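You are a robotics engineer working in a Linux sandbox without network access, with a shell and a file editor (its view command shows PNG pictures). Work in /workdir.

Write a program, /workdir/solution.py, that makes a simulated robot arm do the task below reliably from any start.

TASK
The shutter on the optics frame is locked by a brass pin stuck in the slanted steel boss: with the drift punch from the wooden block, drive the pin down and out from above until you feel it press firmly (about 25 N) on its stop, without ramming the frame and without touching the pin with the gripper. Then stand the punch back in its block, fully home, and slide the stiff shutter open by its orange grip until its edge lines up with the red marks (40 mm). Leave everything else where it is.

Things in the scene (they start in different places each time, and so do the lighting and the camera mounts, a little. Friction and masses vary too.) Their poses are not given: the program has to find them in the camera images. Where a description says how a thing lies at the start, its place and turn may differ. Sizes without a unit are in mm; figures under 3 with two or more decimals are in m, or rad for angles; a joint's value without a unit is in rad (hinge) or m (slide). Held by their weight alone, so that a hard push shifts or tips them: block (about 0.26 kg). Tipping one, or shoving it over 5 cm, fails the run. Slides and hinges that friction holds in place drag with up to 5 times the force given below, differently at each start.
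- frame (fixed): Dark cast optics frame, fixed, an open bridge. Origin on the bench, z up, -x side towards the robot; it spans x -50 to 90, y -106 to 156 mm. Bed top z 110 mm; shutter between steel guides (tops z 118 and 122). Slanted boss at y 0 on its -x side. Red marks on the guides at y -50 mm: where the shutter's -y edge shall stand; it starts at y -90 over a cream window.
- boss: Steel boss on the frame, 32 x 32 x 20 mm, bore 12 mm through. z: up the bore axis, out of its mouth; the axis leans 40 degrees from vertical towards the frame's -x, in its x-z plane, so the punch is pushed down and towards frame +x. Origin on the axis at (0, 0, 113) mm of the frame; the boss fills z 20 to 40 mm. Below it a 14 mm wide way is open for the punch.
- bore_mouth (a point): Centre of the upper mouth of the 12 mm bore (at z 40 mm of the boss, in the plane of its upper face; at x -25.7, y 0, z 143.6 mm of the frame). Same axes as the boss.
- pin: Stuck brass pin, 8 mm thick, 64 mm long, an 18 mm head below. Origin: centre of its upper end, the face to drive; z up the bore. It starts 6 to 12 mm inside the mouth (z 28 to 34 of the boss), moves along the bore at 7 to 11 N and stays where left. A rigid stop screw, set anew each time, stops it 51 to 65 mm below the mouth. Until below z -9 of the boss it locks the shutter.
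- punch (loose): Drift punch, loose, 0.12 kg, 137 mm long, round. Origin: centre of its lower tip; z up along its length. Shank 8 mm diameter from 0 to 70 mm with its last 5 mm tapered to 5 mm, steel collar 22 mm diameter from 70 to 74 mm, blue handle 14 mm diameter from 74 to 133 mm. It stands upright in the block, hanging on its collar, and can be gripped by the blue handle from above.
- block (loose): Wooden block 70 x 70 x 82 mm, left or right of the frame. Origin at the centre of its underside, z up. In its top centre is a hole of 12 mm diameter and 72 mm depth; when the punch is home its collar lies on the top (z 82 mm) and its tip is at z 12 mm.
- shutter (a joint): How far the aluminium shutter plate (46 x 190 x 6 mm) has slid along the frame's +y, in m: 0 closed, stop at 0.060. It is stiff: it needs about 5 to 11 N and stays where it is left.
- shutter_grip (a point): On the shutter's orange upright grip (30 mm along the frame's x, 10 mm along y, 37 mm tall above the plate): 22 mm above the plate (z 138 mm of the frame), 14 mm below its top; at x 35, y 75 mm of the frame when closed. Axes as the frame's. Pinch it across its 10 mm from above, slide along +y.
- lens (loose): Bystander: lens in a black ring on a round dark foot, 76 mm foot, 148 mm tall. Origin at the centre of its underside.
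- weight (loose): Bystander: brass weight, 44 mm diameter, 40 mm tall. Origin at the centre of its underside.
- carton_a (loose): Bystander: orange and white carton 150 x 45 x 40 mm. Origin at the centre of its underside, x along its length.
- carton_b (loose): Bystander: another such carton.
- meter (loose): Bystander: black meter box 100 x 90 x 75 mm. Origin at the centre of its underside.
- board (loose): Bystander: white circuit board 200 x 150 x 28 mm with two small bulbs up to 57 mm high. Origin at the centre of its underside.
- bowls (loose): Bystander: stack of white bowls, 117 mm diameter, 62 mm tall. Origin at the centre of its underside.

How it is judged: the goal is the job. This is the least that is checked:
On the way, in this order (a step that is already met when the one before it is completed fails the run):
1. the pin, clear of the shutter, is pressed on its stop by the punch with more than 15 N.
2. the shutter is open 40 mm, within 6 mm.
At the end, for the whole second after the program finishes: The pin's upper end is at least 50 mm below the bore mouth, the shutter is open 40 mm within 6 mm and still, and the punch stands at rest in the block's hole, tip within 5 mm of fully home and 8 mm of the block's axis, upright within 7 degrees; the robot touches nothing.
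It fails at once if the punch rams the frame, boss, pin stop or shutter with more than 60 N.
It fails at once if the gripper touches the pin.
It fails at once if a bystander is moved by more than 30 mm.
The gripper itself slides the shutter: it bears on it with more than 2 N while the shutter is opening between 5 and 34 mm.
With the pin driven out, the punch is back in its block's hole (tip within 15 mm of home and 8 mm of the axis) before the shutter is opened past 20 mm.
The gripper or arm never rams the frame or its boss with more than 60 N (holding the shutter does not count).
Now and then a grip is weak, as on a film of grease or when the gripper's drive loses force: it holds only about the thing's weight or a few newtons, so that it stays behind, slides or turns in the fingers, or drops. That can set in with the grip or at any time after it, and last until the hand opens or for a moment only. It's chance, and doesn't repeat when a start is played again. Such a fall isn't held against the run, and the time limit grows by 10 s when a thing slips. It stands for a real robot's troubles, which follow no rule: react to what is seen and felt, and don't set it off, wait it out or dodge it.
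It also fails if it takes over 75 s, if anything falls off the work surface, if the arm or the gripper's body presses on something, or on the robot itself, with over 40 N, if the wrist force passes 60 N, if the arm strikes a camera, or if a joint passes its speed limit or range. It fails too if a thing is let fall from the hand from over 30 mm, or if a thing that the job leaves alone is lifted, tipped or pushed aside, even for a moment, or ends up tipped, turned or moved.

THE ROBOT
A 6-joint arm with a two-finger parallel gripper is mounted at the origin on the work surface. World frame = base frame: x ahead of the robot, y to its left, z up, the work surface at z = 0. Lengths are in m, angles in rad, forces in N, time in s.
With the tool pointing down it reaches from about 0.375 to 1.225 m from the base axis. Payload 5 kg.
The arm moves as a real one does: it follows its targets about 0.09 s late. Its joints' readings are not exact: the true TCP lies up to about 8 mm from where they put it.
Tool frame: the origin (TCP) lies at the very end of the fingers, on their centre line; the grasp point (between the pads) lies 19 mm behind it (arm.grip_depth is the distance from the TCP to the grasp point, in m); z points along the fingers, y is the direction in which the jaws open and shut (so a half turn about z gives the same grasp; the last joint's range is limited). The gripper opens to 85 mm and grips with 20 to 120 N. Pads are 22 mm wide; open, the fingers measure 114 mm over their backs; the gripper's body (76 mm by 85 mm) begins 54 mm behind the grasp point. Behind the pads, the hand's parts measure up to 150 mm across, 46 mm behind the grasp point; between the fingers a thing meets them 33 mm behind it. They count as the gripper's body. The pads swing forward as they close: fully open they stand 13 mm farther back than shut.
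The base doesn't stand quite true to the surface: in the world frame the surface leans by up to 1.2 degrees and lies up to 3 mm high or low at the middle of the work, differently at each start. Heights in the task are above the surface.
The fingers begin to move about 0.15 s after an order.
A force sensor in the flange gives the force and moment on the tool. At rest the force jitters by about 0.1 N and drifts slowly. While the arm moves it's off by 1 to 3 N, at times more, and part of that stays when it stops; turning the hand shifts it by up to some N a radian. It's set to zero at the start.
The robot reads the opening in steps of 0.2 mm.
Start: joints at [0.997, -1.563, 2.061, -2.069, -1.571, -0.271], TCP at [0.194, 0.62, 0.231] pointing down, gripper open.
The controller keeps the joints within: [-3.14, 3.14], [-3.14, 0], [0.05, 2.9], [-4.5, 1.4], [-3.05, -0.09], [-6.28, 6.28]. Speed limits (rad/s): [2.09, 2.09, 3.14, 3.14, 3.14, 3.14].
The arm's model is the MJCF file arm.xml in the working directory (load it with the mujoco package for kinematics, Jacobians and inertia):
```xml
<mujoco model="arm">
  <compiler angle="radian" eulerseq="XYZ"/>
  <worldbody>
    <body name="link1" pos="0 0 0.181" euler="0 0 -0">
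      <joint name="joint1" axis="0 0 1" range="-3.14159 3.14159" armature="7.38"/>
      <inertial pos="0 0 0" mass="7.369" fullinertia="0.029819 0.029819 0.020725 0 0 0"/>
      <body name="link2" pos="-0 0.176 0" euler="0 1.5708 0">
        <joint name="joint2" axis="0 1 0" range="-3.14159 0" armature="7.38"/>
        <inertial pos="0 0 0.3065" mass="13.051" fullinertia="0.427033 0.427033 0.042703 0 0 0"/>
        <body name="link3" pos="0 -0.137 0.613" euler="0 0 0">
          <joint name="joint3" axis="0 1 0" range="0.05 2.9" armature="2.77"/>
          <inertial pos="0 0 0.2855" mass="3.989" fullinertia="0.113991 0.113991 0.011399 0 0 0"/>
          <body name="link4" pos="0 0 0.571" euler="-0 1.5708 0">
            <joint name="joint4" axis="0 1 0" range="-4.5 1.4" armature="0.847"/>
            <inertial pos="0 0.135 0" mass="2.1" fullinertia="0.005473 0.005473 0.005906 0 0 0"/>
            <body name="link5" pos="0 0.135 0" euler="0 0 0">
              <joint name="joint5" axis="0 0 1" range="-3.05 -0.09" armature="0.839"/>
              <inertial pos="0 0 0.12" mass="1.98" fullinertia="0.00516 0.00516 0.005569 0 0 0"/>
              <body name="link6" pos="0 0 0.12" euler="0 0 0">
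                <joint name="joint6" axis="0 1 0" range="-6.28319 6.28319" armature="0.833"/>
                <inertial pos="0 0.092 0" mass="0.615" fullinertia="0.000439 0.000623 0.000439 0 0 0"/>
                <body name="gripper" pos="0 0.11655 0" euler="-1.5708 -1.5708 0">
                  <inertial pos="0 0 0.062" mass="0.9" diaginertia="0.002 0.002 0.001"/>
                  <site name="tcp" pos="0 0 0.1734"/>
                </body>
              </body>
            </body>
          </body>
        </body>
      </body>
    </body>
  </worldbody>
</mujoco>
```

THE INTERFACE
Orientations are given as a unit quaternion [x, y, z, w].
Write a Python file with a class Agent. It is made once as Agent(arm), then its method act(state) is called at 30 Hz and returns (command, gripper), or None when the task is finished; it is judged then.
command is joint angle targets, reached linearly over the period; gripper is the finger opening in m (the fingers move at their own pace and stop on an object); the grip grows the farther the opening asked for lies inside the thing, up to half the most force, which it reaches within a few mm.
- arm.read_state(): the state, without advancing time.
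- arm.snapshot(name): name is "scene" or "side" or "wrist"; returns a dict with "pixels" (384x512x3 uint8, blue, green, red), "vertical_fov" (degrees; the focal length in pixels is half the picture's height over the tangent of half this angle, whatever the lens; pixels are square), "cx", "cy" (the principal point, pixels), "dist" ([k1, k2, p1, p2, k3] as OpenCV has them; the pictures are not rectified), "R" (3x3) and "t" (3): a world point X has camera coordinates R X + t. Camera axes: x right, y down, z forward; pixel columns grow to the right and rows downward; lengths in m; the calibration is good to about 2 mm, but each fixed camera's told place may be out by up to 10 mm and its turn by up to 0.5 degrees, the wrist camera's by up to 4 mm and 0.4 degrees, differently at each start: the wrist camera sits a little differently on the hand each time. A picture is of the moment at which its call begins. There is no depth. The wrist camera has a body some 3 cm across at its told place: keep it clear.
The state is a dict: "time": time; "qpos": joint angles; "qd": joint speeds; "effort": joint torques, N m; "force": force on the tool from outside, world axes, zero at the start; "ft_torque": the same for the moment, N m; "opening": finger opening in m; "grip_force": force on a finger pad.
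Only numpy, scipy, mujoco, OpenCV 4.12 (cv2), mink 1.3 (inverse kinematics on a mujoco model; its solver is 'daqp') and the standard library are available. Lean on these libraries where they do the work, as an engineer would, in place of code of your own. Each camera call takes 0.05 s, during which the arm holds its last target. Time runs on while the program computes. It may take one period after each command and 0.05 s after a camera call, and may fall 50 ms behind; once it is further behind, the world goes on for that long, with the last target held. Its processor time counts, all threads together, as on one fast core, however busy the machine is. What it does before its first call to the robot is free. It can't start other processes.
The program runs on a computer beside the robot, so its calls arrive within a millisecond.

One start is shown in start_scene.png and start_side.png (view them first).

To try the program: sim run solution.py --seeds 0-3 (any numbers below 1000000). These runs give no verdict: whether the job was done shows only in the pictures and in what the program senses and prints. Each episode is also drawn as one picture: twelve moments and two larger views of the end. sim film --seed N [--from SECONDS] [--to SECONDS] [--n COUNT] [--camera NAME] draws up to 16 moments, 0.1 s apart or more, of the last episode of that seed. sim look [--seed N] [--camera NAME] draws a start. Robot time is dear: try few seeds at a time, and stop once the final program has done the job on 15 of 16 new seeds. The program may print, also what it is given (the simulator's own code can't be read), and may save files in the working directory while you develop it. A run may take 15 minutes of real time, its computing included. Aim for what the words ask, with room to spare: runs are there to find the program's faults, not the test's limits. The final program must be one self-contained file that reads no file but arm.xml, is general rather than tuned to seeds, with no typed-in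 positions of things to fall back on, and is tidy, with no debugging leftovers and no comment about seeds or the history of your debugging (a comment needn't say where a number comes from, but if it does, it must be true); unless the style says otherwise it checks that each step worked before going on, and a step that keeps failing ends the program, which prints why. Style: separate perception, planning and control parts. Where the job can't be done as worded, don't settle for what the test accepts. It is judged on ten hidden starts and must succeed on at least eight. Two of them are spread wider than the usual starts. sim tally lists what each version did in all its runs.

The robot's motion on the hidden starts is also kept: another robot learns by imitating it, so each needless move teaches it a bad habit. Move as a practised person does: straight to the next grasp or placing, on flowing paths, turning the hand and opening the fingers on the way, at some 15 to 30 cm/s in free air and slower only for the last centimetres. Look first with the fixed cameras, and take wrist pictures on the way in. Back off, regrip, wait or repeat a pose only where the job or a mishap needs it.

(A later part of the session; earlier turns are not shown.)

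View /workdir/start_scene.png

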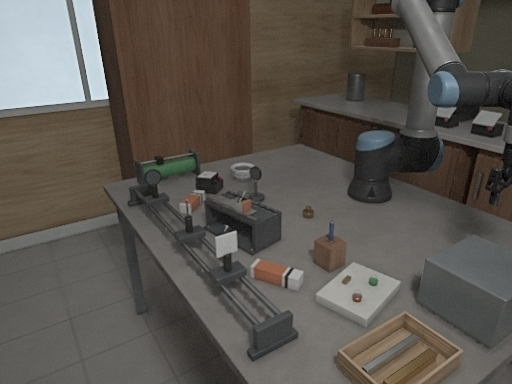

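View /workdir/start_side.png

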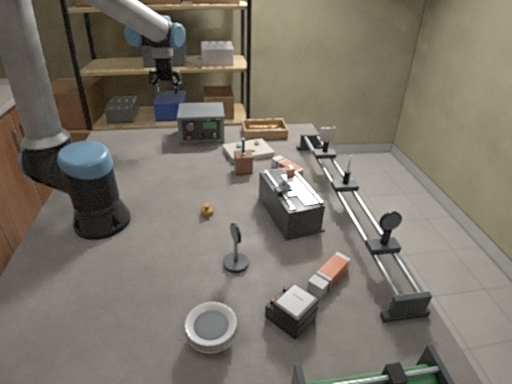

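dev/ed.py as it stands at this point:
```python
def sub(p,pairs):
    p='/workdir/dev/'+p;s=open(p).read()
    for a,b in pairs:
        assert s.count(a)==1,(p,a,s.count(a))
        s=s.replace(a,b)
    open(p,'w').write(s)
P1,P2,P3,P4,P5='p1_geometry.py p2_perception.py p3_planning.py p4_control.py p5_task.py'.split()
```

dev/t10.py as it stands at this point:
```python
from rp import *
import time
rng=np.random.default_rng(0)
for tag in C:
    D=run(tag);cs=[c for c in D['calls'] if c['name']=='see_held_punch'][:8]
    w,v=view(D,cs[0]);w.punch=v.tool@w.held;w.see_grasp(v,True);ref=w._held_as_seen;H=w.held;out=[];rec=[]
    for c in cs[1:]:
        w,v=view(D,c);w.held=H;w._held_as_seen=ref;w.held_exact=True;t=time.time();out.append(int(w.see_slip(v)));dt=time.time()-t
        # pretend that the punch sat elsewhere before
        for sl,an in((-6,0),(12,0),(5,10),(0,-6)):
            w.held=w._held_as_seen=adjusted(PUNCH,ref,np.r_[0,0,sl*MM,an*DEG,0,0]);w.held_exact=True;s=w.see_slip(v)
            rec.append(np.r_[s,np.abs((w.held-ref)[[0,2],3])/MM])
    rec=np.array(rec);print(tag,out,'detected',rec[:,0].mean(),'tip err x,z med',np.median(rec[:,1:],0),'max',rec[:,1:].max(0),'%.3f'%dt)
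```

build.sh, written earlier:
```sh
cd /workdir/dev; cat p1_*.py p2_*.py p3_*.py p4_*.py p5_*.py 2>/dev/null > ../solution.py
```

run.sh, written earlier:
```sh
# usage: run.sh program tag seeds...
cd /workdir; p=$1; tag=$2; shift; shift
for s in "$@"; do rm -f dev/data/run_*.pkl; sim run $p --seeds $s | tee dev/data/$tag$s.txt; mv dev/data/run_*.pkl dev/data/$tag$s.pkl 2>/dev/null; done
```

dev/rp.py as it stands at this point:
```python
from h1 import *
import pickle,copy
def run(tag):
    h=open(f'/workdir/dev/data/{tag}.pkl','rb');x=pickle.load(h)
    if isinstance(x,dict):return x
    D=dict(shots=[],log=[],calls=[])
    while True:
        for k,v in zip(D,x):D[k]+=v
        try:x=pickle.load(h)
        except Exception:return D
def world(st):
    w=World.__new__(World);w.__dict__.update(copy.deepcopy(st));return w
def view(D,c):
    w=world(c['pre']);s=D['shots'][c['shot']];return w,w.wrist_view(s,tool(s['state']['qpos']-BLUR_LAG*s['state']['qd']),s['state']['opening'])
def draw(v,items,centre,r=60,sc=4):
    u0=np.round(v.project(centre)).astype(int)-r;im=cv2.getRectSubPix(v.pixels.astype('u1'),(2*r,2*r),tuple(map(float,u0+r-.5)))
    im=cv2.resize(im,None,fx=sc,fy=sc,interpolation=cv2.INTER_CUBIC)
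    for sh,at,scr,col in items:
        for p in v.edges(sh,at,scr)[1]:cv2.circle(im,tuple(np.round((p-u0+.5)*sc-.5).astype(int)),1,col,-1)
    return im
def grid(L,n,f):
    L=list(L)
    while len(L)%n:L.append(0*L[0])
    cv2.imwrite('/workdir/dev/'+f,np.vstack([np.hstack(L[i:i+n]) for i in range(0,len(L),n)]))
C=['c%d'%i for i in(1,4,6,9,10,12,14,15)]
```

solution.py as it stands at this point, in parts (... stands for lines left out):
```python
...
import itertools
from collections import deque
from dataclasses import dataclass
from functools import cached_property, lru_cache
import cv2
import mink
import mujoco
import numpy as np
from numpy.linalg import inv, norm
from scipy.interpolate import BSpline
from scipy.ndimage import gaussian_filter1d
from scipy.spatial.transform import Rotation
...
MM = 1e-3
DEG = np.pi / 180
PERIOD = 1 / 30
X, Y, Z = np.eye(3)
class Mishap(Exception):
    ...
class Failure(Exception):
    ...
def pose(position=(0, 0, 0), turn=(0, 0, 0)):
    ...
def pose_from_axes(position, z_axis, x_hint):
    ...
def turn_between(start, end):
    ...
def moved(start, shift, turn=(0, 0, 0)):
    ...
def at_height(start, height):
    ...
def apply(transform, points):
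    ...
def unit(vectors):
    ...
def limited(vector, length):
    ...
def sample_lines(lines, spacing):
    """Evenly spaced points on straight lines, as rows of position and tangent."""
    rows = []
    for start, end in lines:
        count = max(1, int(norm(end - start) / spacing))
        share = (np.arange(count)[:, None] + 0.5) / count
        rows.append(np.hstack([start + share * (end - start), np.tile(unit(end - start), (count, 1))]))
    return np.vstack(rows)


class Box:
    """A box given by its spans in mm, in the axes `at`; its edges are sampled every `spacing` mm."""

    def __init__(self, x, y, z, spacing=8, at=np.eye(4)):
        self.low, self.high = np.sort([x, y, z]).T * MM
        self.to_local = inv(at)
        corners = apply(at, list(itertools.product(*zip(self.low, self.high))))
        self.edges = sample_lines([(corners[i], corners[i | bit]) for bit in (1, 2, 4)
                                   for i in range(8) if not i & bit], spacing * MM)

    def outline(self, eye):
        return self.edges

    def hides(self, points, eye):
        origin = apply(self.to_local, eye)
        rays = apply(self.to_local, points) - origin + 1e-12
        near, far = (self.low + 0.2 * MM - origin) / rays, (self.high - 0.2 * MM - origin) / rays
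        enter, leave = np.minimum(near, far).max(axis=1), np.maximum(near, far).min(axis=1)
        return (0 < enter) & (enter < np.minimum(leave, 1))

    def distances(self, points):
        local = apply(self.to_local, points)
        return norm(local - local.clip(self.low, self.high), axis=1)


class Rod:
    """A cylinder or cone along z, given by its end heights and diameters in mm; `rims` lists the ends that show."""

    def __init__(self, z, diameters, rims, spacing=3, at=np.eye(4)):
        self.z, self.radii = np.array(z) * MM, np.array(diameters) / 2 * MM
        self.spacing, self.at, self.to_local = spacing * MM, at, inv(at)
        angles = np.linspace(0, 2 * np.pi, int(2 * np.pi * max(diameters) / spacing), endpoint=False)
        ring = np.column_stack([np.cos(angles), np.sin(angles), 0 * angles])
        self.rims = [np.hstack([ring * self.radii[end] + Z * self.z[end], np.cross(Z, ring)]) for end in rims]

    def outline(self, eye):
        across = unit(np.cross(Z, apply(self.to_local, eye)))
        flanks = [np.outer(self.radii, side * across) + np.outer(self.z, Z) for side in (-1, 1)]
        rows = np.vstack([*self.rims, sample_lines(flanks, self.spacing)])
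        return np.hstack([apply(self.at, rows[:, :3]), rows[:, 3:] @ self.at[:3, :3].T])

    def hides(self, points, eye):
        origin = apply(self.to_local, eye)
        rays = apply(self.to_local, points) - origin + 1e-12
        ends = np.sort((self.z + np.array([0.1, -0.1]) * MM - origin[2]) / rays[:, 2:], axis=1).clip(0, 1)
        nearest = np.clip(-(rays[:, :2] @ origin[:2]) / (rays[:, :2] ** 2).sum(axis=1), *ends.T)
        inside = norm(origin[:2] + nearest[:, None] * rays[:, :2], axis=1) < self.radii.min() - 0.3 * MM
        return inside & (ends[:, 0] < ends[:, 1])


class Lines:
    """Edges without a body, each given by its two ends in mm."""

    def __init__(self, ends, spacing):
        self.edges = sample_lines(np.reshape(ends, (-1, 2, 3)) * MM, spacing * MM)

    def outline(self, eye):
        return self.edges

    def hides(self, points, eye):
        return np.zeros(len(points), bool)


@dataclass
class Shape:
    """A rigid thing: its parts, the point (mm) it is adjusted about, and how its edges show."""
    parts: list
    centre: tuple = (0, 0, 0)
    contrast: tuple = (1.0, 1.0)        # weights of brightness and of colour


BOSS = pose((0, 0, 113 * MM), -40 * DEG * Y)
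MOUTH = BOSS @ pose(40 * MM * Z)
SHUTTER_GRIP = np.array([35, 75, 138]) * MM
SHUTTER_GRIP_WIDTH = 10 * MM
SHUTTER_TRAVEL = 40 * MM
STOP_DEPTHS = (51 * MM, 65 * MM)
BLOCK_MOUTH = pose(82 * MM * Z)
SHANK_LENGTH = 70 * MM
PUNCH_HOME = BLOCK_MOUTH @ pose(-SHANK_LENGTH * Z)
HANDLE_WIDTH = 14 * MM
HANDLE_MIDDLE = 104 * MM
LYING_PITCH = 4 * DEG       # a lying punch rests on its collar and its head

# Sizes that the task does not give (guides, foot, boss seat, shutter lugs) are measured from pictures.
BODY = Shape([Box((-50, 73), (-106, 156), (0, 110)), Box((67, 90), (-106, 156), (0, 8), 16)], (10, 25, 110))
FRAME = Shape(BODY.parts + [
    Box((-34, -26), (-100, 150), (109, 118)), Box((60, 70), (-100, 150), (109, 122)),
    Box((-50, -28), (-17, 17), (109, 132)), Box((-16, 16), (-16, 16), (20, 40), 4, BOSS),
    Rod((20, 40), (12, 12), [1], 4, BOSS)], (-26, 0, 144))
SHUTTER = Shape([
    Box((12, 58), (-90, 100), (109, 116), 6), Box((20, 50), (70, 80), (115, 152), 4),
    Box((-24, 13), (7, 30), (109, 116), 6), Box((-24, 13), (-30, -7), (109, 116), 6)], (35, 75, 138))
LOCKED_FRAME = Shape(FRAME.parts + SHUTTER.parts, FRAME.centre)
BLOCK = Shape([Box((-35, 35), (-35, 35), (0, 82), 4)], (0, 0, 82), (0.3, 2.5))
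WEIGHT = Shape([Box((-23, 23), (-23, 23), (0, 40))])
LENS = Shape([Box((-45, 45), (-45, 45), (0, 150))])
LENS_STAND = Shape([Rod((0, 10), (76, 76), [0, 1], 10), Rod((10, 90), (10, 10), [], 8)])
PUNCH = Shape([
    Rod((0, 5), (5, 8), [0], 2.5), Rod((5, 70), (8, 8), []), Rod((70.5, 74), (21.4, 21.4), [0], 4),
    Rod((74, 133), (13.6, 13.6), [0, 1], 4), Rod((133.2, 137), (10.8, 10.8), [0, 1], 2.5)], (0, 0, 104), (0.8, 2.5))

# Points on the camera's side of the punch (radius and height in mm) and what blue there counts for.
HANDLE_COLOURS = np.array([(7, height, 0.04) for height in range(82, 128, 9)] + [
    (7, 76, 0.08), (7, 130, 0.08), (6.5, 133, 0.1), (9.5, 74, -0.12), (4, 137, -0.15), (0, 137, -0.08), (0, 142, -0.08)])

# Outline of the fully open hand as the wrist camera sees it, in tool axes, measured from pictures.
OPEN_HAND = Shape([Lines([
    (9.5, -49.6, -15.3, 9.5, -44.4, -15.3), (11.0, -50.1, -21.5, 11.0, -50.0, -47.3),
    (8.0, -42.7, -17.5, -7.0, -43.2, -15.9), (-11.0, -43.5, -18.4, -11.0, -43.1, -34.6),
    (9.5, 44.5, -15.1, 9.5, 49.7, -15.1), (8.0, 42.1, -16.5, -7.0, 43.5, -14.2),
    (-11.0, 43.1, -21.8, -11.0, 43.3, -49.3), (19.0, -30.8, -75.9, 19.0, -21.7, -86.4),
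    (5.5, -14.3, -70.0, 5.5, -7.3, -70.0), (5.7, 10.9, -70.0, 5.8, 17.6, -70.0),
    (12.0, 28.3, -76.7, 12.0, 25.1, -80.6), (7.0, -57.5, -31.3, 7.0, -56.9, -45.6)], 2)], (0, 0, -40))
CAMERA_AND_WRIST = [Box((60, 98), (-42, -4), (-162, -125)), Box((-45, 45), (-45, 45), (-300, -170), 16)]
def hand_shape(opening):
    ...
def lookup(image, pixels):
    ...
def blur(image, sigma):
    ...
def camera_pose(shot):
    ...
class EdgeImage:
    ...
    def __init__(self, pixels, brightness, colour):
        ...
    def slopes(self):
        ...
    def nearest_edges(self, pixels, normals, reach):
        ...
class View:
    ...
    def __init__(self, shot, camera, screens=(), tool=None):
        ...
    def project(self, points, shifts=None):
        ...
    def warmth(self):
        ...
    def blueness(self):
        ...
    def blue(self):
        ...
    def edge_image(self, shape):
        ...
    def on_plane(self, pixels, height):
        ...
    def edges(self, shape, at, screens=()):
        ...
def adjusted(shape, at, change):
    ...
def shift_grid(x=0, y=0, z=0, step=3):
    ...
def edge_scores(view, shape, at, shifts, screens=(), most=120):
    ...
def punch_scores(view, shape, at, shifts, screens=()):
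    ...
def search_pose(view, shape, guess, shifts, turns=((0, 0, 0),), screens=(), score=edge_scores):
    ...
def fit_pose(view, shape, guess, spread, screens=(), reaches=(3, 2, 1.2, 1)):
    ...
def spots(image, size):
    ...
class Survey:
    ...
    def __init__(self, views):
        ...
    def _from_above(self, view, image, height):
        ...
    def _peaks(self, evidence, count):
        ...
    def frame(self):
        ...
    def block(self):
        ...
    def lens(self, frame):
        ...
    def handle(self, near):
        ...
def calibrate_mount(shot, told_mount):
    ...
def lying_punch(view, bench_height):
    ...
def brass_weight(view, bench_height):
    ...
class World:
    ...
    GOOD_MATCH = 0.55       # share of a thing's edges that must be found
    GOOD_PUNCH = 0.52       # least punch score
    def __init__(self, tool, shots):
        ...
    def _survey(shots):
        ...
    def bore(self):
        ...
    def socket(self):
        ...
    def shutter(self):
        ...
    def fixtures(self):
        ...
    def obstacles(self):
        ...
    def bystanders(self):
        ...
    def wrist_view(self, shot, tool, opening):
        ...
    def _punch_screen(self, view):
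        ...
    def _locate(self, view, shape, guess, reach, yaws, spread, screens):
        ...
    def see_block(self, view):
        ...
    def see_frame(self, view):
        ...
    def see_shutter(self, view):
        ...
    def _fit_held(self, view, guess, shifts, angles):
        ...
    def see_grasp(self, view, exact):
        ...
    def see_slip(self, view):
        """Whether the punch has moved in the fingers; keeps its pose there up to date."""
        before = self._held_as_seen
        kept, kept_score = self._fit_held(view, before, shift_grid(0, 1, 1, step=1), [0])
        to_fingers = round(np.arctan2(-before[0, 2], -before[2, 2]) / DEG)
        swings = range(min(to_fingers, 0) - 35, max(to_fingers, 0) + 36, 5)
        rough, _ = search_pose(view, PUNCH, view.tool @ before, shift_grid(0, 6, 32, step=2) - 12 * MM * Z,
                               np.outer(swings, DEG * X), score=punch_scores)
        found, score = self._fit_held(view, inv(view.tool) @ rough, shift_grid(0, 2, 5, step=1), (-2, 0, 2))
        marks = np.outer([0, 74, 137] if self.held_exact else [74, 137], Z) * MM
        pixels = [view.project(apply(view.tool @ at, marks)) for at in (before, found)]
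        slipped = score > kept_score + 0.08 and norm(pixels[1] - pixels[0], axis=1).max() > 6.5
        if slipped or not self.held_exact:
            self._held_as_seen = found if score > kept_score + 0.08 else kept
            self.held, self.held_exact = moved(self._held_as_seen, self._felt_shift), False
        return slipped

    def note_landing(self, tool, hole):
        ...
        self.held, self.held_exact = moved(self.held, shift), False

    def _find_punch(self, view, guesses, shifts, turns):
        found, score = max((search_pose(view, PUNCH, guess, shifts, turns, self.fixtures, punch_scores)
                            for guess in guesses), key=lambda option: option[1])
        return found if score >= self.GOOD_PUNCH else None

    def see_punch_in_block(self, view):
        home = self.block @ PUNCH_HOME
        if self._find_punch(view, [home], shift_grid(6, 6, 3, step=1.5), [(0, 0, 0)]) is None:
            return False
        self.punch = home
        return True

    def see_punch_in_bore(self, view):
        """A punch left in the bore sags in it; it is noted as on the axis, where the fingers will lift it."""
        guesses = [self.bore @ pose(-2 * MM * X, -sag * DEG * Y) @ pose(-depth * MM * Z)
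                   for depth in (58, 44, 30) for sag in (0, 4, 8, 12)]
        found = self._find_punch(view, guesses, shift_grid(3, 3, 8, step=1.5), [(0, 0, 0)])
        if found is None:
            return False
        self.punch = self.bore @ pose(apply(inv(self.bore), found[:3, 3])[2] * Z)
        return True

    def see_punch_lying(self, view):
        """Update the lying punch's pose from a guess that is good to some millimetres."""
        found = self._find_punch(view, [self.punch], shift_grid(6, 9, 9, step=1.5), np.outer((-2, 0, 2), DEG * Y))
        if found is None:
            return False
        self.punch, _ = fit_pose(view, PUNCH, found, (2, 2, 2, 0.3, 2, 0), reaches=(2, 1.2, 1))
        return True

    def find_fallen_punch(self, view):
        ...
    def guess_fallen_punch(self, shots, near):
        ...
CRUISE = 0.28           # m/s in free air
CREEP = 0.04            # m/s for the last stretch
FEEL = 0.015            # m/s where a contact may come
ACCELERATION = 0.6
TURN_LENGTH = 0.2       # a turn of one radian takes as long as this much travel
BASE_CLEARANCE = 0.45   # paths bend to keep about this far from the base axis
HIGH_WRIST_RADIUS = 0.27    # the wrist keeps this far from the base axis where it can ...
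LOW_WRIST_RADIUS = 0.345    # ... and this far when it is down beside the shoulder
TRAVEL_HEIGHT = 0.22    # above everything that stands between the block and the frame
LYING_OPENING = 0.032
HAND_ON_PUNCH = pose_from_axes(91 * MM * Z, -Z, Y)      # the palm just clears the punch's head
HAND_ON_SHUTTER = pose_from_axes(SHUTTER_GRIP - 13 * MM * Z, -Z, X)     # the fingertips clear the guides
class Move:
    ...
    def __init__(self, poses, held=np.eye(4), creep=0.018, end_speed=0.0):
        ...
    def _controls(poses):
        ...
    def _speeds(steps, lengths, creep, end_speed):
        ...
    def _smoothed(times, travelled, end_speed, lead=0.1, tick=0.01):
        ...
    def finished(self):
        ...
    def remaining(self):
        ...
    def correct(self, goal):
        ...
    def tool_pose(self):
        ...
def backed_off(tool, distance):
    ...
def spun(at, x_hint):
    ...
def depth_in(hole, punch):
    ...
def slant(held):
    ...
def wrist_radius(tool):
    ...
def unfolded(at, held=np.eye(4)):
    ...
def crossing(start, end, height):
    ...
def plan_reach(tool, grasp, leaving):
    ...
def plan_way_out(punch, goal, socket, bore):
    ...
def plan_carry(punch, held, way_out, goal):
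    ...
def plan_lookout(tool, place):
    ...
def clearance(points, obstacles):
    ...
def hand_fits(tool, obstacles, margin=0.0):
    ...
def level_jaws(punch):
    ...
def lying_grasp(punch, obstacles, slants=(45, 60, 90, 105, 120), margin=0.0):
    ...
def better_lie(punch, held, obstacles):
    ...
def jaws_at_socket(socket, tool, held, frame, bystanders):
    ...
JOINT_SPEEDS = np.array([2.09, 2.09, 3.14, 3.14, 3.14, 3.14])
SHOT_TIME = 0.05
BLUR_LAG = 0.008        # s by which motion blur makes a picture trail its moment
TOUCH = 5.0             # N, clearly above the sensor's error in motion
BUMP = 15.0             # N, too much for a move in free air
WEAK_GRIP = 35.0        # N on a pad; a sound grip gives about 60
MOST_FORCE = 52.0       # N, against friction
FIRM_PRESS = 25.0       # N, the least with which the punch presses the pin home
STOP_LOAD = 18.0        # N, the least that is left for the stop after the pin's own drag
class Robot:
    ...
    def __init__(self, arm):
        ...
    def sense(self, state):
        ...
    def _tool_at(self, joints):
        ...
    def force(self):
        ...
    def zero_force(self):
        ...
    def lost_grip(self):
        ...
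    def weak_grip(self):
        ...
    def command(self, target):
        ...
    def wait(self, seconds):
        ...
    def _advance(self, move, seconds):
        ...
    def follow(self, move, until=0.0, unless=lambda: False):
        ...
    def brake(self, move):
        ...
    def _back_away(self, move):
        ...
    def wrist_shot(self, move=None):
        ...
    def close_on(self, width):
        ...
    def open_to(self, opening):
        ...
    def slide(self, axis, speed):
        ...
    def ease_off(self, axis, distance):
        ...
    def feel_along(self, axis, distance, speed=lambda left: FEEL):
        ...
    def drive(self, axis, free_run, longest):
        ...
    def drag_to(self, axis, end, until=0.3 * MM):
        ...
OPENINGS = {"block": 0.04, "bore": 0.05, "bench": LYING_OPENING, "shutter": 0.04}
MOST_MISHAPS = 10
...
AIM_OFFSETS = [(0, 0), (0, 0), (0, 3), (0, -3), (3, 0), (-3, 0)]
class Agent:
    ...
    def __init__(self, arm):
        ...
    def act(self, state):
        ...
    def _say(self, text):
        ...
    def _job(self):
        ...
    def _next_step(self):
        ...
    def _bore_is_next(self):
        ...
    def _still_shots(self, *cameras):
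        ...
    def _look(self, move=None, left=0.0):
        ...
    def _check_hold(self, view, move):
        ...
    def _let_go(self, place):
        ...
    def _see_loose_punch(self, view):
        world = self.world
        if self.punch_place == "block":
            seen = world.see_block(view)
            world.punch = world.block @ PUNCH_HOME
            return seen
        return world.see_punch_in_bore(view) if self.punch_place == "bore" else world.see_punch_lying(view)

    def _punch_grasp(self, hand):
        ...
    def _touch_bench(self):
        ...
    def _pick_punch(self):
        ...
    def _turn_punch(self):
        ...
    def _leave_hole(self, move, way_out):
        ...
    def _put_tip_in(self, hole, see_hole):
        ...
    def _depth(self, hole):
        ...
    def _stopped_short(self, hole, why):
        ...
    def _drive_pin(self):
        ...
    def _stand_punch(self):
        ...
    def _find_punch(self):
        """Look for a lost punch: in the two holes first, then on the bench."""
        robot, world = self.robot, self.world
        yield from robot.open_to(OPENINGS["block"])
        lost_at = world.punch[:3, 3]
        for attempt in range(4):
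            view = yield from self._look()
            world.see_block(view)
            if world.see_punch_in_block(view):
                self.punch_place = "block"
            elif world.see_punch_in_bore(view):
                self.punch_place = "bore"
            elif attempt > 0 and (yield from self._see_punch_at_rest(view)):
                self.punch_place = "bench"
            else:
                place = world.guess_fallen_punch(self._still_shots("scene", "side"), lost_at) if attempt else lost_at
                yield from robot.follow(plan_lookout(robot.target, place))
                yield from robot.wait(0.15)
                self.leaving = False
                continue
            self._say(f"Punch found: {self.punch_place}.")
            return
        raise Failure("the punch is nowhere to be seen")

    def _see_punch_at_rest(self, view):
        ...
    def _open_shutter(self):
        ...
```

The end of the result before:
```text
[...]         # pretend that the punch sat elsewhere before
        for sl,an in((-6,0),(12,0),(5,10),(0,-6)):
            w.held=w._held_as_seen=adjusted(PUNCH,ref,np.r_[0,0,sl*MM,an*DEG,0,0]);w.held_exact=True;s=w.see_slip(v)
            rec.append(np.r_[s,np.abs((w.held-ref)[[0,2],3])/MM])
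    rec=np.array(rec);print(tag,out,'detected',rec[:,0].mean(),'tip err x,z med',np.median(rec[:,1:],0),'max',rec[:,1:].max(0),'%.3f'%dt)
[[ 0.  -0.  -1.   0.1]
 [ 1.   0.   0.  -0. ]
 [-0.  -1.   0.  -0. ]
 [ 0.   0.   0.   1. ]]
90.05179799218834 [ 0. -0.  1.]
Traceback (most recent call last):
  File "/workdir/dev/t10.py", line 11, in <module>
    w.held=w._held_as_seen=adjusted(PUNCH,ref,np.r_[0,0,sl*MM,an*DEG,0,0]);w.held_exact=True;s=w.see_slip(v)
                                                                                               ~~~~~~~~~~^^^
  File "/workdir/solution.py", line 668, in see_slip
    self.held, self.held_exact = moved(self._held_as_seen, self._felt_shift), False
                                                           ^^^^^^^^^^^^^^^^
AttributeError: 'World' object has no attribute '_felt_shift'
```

```bash
cd /workdir/dev; python - <<'E'
from ed import *
sub(P2,[("np.arctan2(-before[0, 2], -before[2, 2])","np.arctan2(before[0, 2], -before[2, 2])")])
sub('rp.py',[("w=World.__new__(World);","w=World.__new__(World);w._felt_shift=np.zeros(3);")])
E
cd /workdir; sh dev/build.sh; cd dev; python t10.py;  sh run.sh dev/inject.py d 3
```

```text
c1 [0, 0, 0, 0, 0, 0, 0] detected 1.0 tip err x,z med [1.1 0.4] max [35.4  5.8] 0.046
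c4 [0, 0, 0, 0, 0, 0, 0] detected 1.0 tip err x,z med [1.3 1.1] max [3.2 2.3] 0.048
c6 [0, 0, 0, 0, 0, 0, 0] detected 0.7857142857142857 tip err x,z med [0.5 2.7] max [2.2 6. ] 0.047
c9 [0, 0, 0, 0, 0, 0, 0] detected 0.7857142857142857 tip err x,z med [0.6 1.7] max [5.4 7.2] 0.043
c10 [0, 0, 0, 0, 0, 0, 0] detected 1.0 tip err x,z med [0.4 0.4] max [1.  0.8] 0.041
c12 [0, 0, 0, 0, 0, 0, 0] detected 1.0 tip err x,z med [0.3 1.8] max [3.4 2.6] 0.046
c14 [0, 0, 0, 0, 0, 0, 0] detected 0.9285714285714286 tip err x,z med [0.5 1.3] max [2.1 6. ] 0.046
c15 [0, 0, 0, 0, 0, 0, 0] detected 0.8928571428571429 tip err x,z med [0.4 0.9] max [30.7  6. ] 0.045
seed 3: ran (51.03 s, 0.29 s of it while the program computed)
  peaks (forces smoothed over 0.04 s; joint_speed as a share of its limit): {'wrist_N': 31.67, 'joint_speed': 0.62}
  printed:
      3.5 s  Punch gripped.
      5.6 s  Mishap: the fingers closed on nothing.
      7.6 s  Punch found: bench.
     12.8 s  Punch gripped.
     17.9 s  Mishap: the punch does not go home in the block.
     22.7 s  Punch 70.3 mm deep in its block.
     27.2 s  Punch gripped.
     36.1 s  Pin 63.0 mm deep, pressed with 24.8 N after a drag of 8.6 N.
     43.4 s  Punch 73.9 mm deep in its block.
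     49.7 s  Shutter open 40.5 mm.
     49.7 s  Done.
seed 3 drawn, picture: /workdir/pics/film_96_3.png
1 run
```

```bash
cd /workdir/dev; cat > t21.py <<'E'
from rp import *
O=[]
for tag in C:
    D=run(tag);cs=[c for c in D['calls'] if c['name']=='see_held_punch'][:8]
    w,v=view(D,cs[0]);w.punch=v.tool@w.held;w.see_grasp(v,True);ref=w._held_as_seen;H=w.held
    for k,c in enumerate(cs[1:]):
        w,v=view(D,c)
        for sl,an in((-6,0),(12,0),(5,10),(0,-6),(8,25),(0,-25)):
            b=w.held=w._held_as_seen=adjusted(PUNCH,ref,np.r_[0,0,sl*MM,an*DEG,0,0]);w.held_exact=True;s=w.see_slip(v)
            e=(w.held-ref)[[0,2],3]/MM
            if abs(e[0])>6:
                sc=[punch_scores(v,PUNCH,v.tool@x,shift_grid(),w.fixtures)[0] for x in(ref,b,w.held)]
                print(tag,k,sl,an,s,e,np.round(sc,2));O.append(draw(v,[(PUNCH,v.tool@w.held,w.fixtures,(0,255,0))],apply(v.tool,[0,0,0]),75,3)[:,110:340])
grid(O[:16],8,'a.png')
E
python t21.py
```

View /workdir/dev/a.png

```text
c1 0 12 0 True [-35.4  -5.4] [0.6 0.2 0.6]
c1 0 8 25 True [-35.4  -5.5] [0.6 0.1 0.6]
c1 1 12 0 True [-33.8  -5.8] [0.7 0.3 0.7]
c1 3 12 0 True [-27.9  -4. ] [0.7 0.3 0.6]
c1 3 5 10 True [-11.7  -1.1] [0.7 0.3 0.7]
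c1 3 0 -6 True [-23.1  -0.8] [0.7 0.4 0.6]
c1 3 8 25 True [-27.9  -4.1] [0.7 0.1 0.6]
c15 3 12 0 True [-30.7  -3.2] [0.9 0.4 0.8]
c15 3 8 25 True [-30.6  -3.2] [0.9 0.3 0.8]
```

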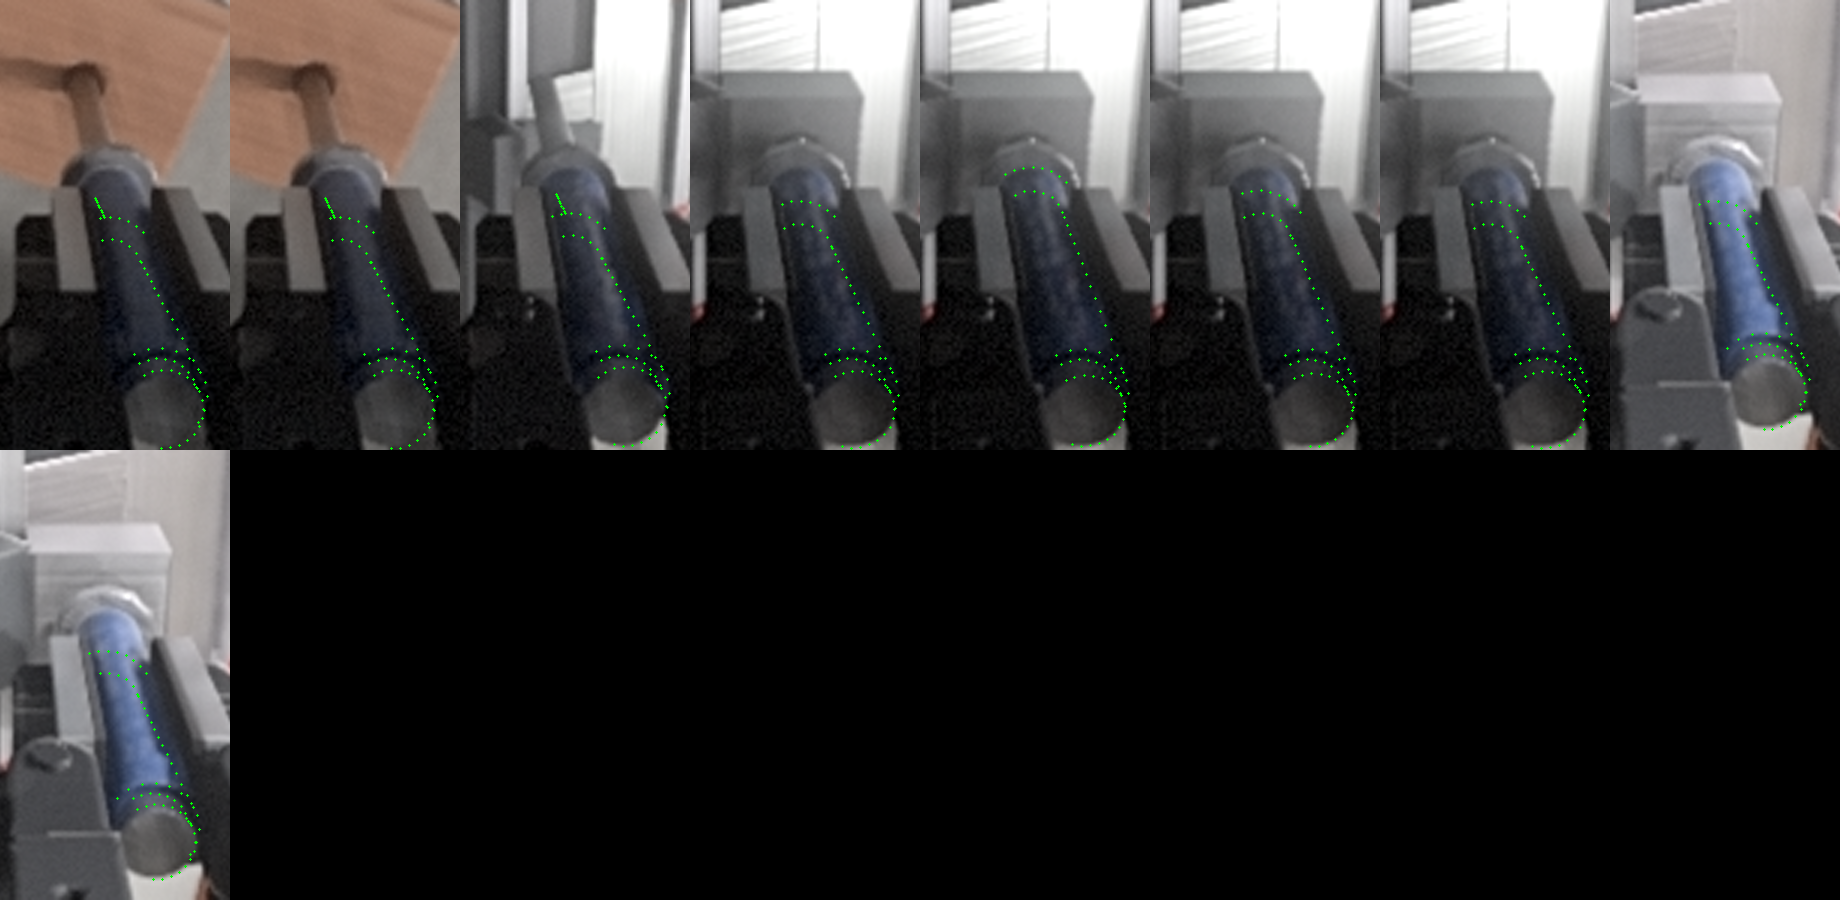

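```bash
cd /workdir/dev; python - <<'E'
from ed import *
sub(P1,[("""    (7, 76, 0.08), (7, 130, 0.08), (6.5, 133, 0.1), (9.5, 74, -0.12), (4, 137, -0.15), (0, 137, -0.08), (0, 142, -0.08)])
""","""    (7, 76, 0.08), (7, 130, 0.08), (6.5, 133, 0.1),
    (4, 30, -0.1), (11, 70, -0.1), (9.5, 74, -0.12), (4, 137, -0.15), (0, 137, -0.08), (0, 142, -0.08)])
""")])
E
cd /workdir; sh dev/build.sh; cd dev; python t21.py; python t10.py; cat > t22.py <<'E'
from rp import *
# replay the logged perception calls with the present code
for tag in sys.argv[1:]:
    D=run(tag);out=[]
    for c in D['calls']:
        n=c['name']
        if n in('see_slip','see_punch_in_block','see_punch_in_bore','see_punch_lying'):
            w,v=view(D,c);r=getattr(w,n)(v)
            at=v.tool@w._held_as_seen if n=='see_slip' else w.punch
            out.append('%s%d%s:%.2f'%(n[4:][-5:],r,'' if r==c['result'] else '!!',punch_scores(v,PUNCH,at,shift_grid(3,3,3,1.5),w.fixtures).max()))
    print(tag,*out)
E
python t22.py n1 n39 n55 n56 d3
```

```text
c1 0 12 0 True [-35.4  -5.4] [0.6 0.2 0.6]
c1 0 8 25 True [-35.4  -5.5] [0.6 0.1 0.6]
c1 1 12 0 True [-33.8  -5.8] [0.7 0.3 0.7]
c1 3 12 0 True [-27.9  -4. ] [0.7 0.3 0.6]
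c1 3 5 10 True [-11.7  -1.1] [0.7 0.3 0.7]
c1 3 0 -6 True [-25.4  -2.6] [0.7 0.4 0.6]
c1 3 8 25 True [-27.9  -4.1] [0.7 0.1 0.6]
c15 3 12 0 True [-30.7  -3.2] [0.9 0.3 0.8]
c15 3 8 25 True [-30.6  -3.2] [0.9 0.3 0.8]
c1 [0, 0, 0, 0, 0, 0, 0] detected 1.0 tip err x,z med [1.1 0.4] max [35.4  5.8] 0.053
c4 [0, 0, 0, 0, 0, 0, 0] detected 1.0 tip err x,z med [1.3 0.9] max [3.2 2.2] 0.049
c6 [0, 0, 0, 0, 0, 0, 0] detected 0.7857142857142857 tip err x,z med [0.5 2.7] max [2.2 6. ] 0.051
c9 [0, 0, 0, 0, 0, 0, 0] detected 0.7857142857142857 tip err x,z med [0.6 1.7] max [5.4 7.2] 0.050
c10 [0, 0, 0, 0, 0, 0, 0] detected 1.0 tip err x,z med [0.4 0.4] max [1.  0.8] 0.054
c12 [0, 0, 0, 0, 0, 0, 0] detected 1.0 tip err x,z med [0.3 1.8] max [3.4 2.6] 0.045
c14 [0, 0, 0, 0, 0, 0, 0] detected 0.9285714285714286 tip err x,z med [0.5 1.3] max [2.1 6. ] 0.046
c15 [0, 0, 0, 0, 0, 0, 0] detected 0.8928571428571429 tip err x,z med [0.4 0.9] max [30.7  6. ] 0.042
n1 slip0:0.70 slip0:0.72 slip0:0.69 slip0:0.60 slip0:0.72 slip0:0.79 slip0:0.70 block1:0.69
n39 slip0:1.04 slip0:0.94 slip0:0.83 slip0:0.94 slip0:0.87 slip0:0.97 slip0:0.95 block1:1.03
n55 slip0:0.94 slip0:0.91 slip0:0.83 slip0:0.93 slip0:0.87 slip0:1.03 slip0:0.96 block1:1.09
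n56 slip0:0.98 slip0:0.97 slip0:0.91 slip0:1.00 slip0:0.93 slip0:1.04 slip0:0.97 block1:1.15
d3 slip0:1.01 block0:0.17 _bore0:0.17 block0:0.01 _bore0:0.01 lying1:0.82 lying1:0.83 slip0:0.92 slip0:0.89 slip0:0.98 slip0:0.96 slip0:0.94 slip0:0.98 slip0:1.01 slip0:0.93 slip0:0.91 slip0:0.99 slip0:0.93 slip0:1.04 slip0:1.01 block1:1.08
```

```bash
cd /workdir/dev; cat >> t21.py <<'E'
D=run('c15');cs=[c for c in D['calls'] if c['name']=='see_held_punch'][:8]
w,v=view(D,cs[0]);w.punch=v.tool@w.held;w.see_grasp(v,True);ref=w._held_as_seen
w,v=view(D,cs[4]);w.held=w._held_as_seen=adjusted(PUNCH,ref,np.r_[0,0,12*MM,0,0,0]);w.held_exact=True;w.see_slip(v)
for h in(ref,w.held):
    at=v.tool@h;radius, height, weight = HANDLE_COLOURS.T
    points = np.outer(radius, unit(apply(inv(at), v.eye) * (1, 1, 0))) + np.outer(height, Z)
    px=v.project(apply(at, points * MM), shift_grid());print(px[0].round(),lookup(v.blue,px),edge_scores(v,PUNCH,at,shift_grid(),w.fixtures),len(v.edges(PUNCH,at,w.fixtures)[0]))
E
python t21.py | tail -36
```

```text
c1 3 12 0 True [-27.9  -4. ] [0.7 0.3 0.6]
c1 3 5 10 True [-11.7  -1.1] [0.7 0.3 0.7]
c1 3 0 -6 True [-25.4  -2.6] [0.7 0.4 0.6]
c1 3 8 25 True [-27.9  -4.1] [0.7 0.1 0.6]
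c15 3 12 0 True [-30.7  -3.2] [0.9 0.3 0.8]
c15 3 8 25 True [-30.6  -3.2] [0.9 0.3 0.8]
[[287. 228.]
 [289. 234.]
 [290. 242.]
 [292. 251.]
 [295. 260.]
 [297. 272.]
 [286. 223.]
 [298. 276.]
 [299. 281.]
 [281. 202.]
 [284. 214.]
 [285. 219.]
 [302. 292.]
 [304. 300.]
 [306. 308.]] [[1. 1. 1. 1. 1. 1. 1. 1. 1. 0. 0. 0. 0. 0. 0.]] [0.4] 75
[[286. 246.]
 [287. 250.]
 [289. 255.]
 [291. 260.]
 [293. 267.]
 [296. 274.]
 [285. 243.]
 [297. 276.]
 [298. 280.]
 [280. 231.]
 [282. 235.]
 [283. 239.]
 [301. 290.]
 [304. 298.]
 [307. 304.]] [[0.9 1.  1.  1.  1.  1.  0.8 1.  1.  0.1 0.1 0.3 0.  0.  0. ]] [0.3] 66
```

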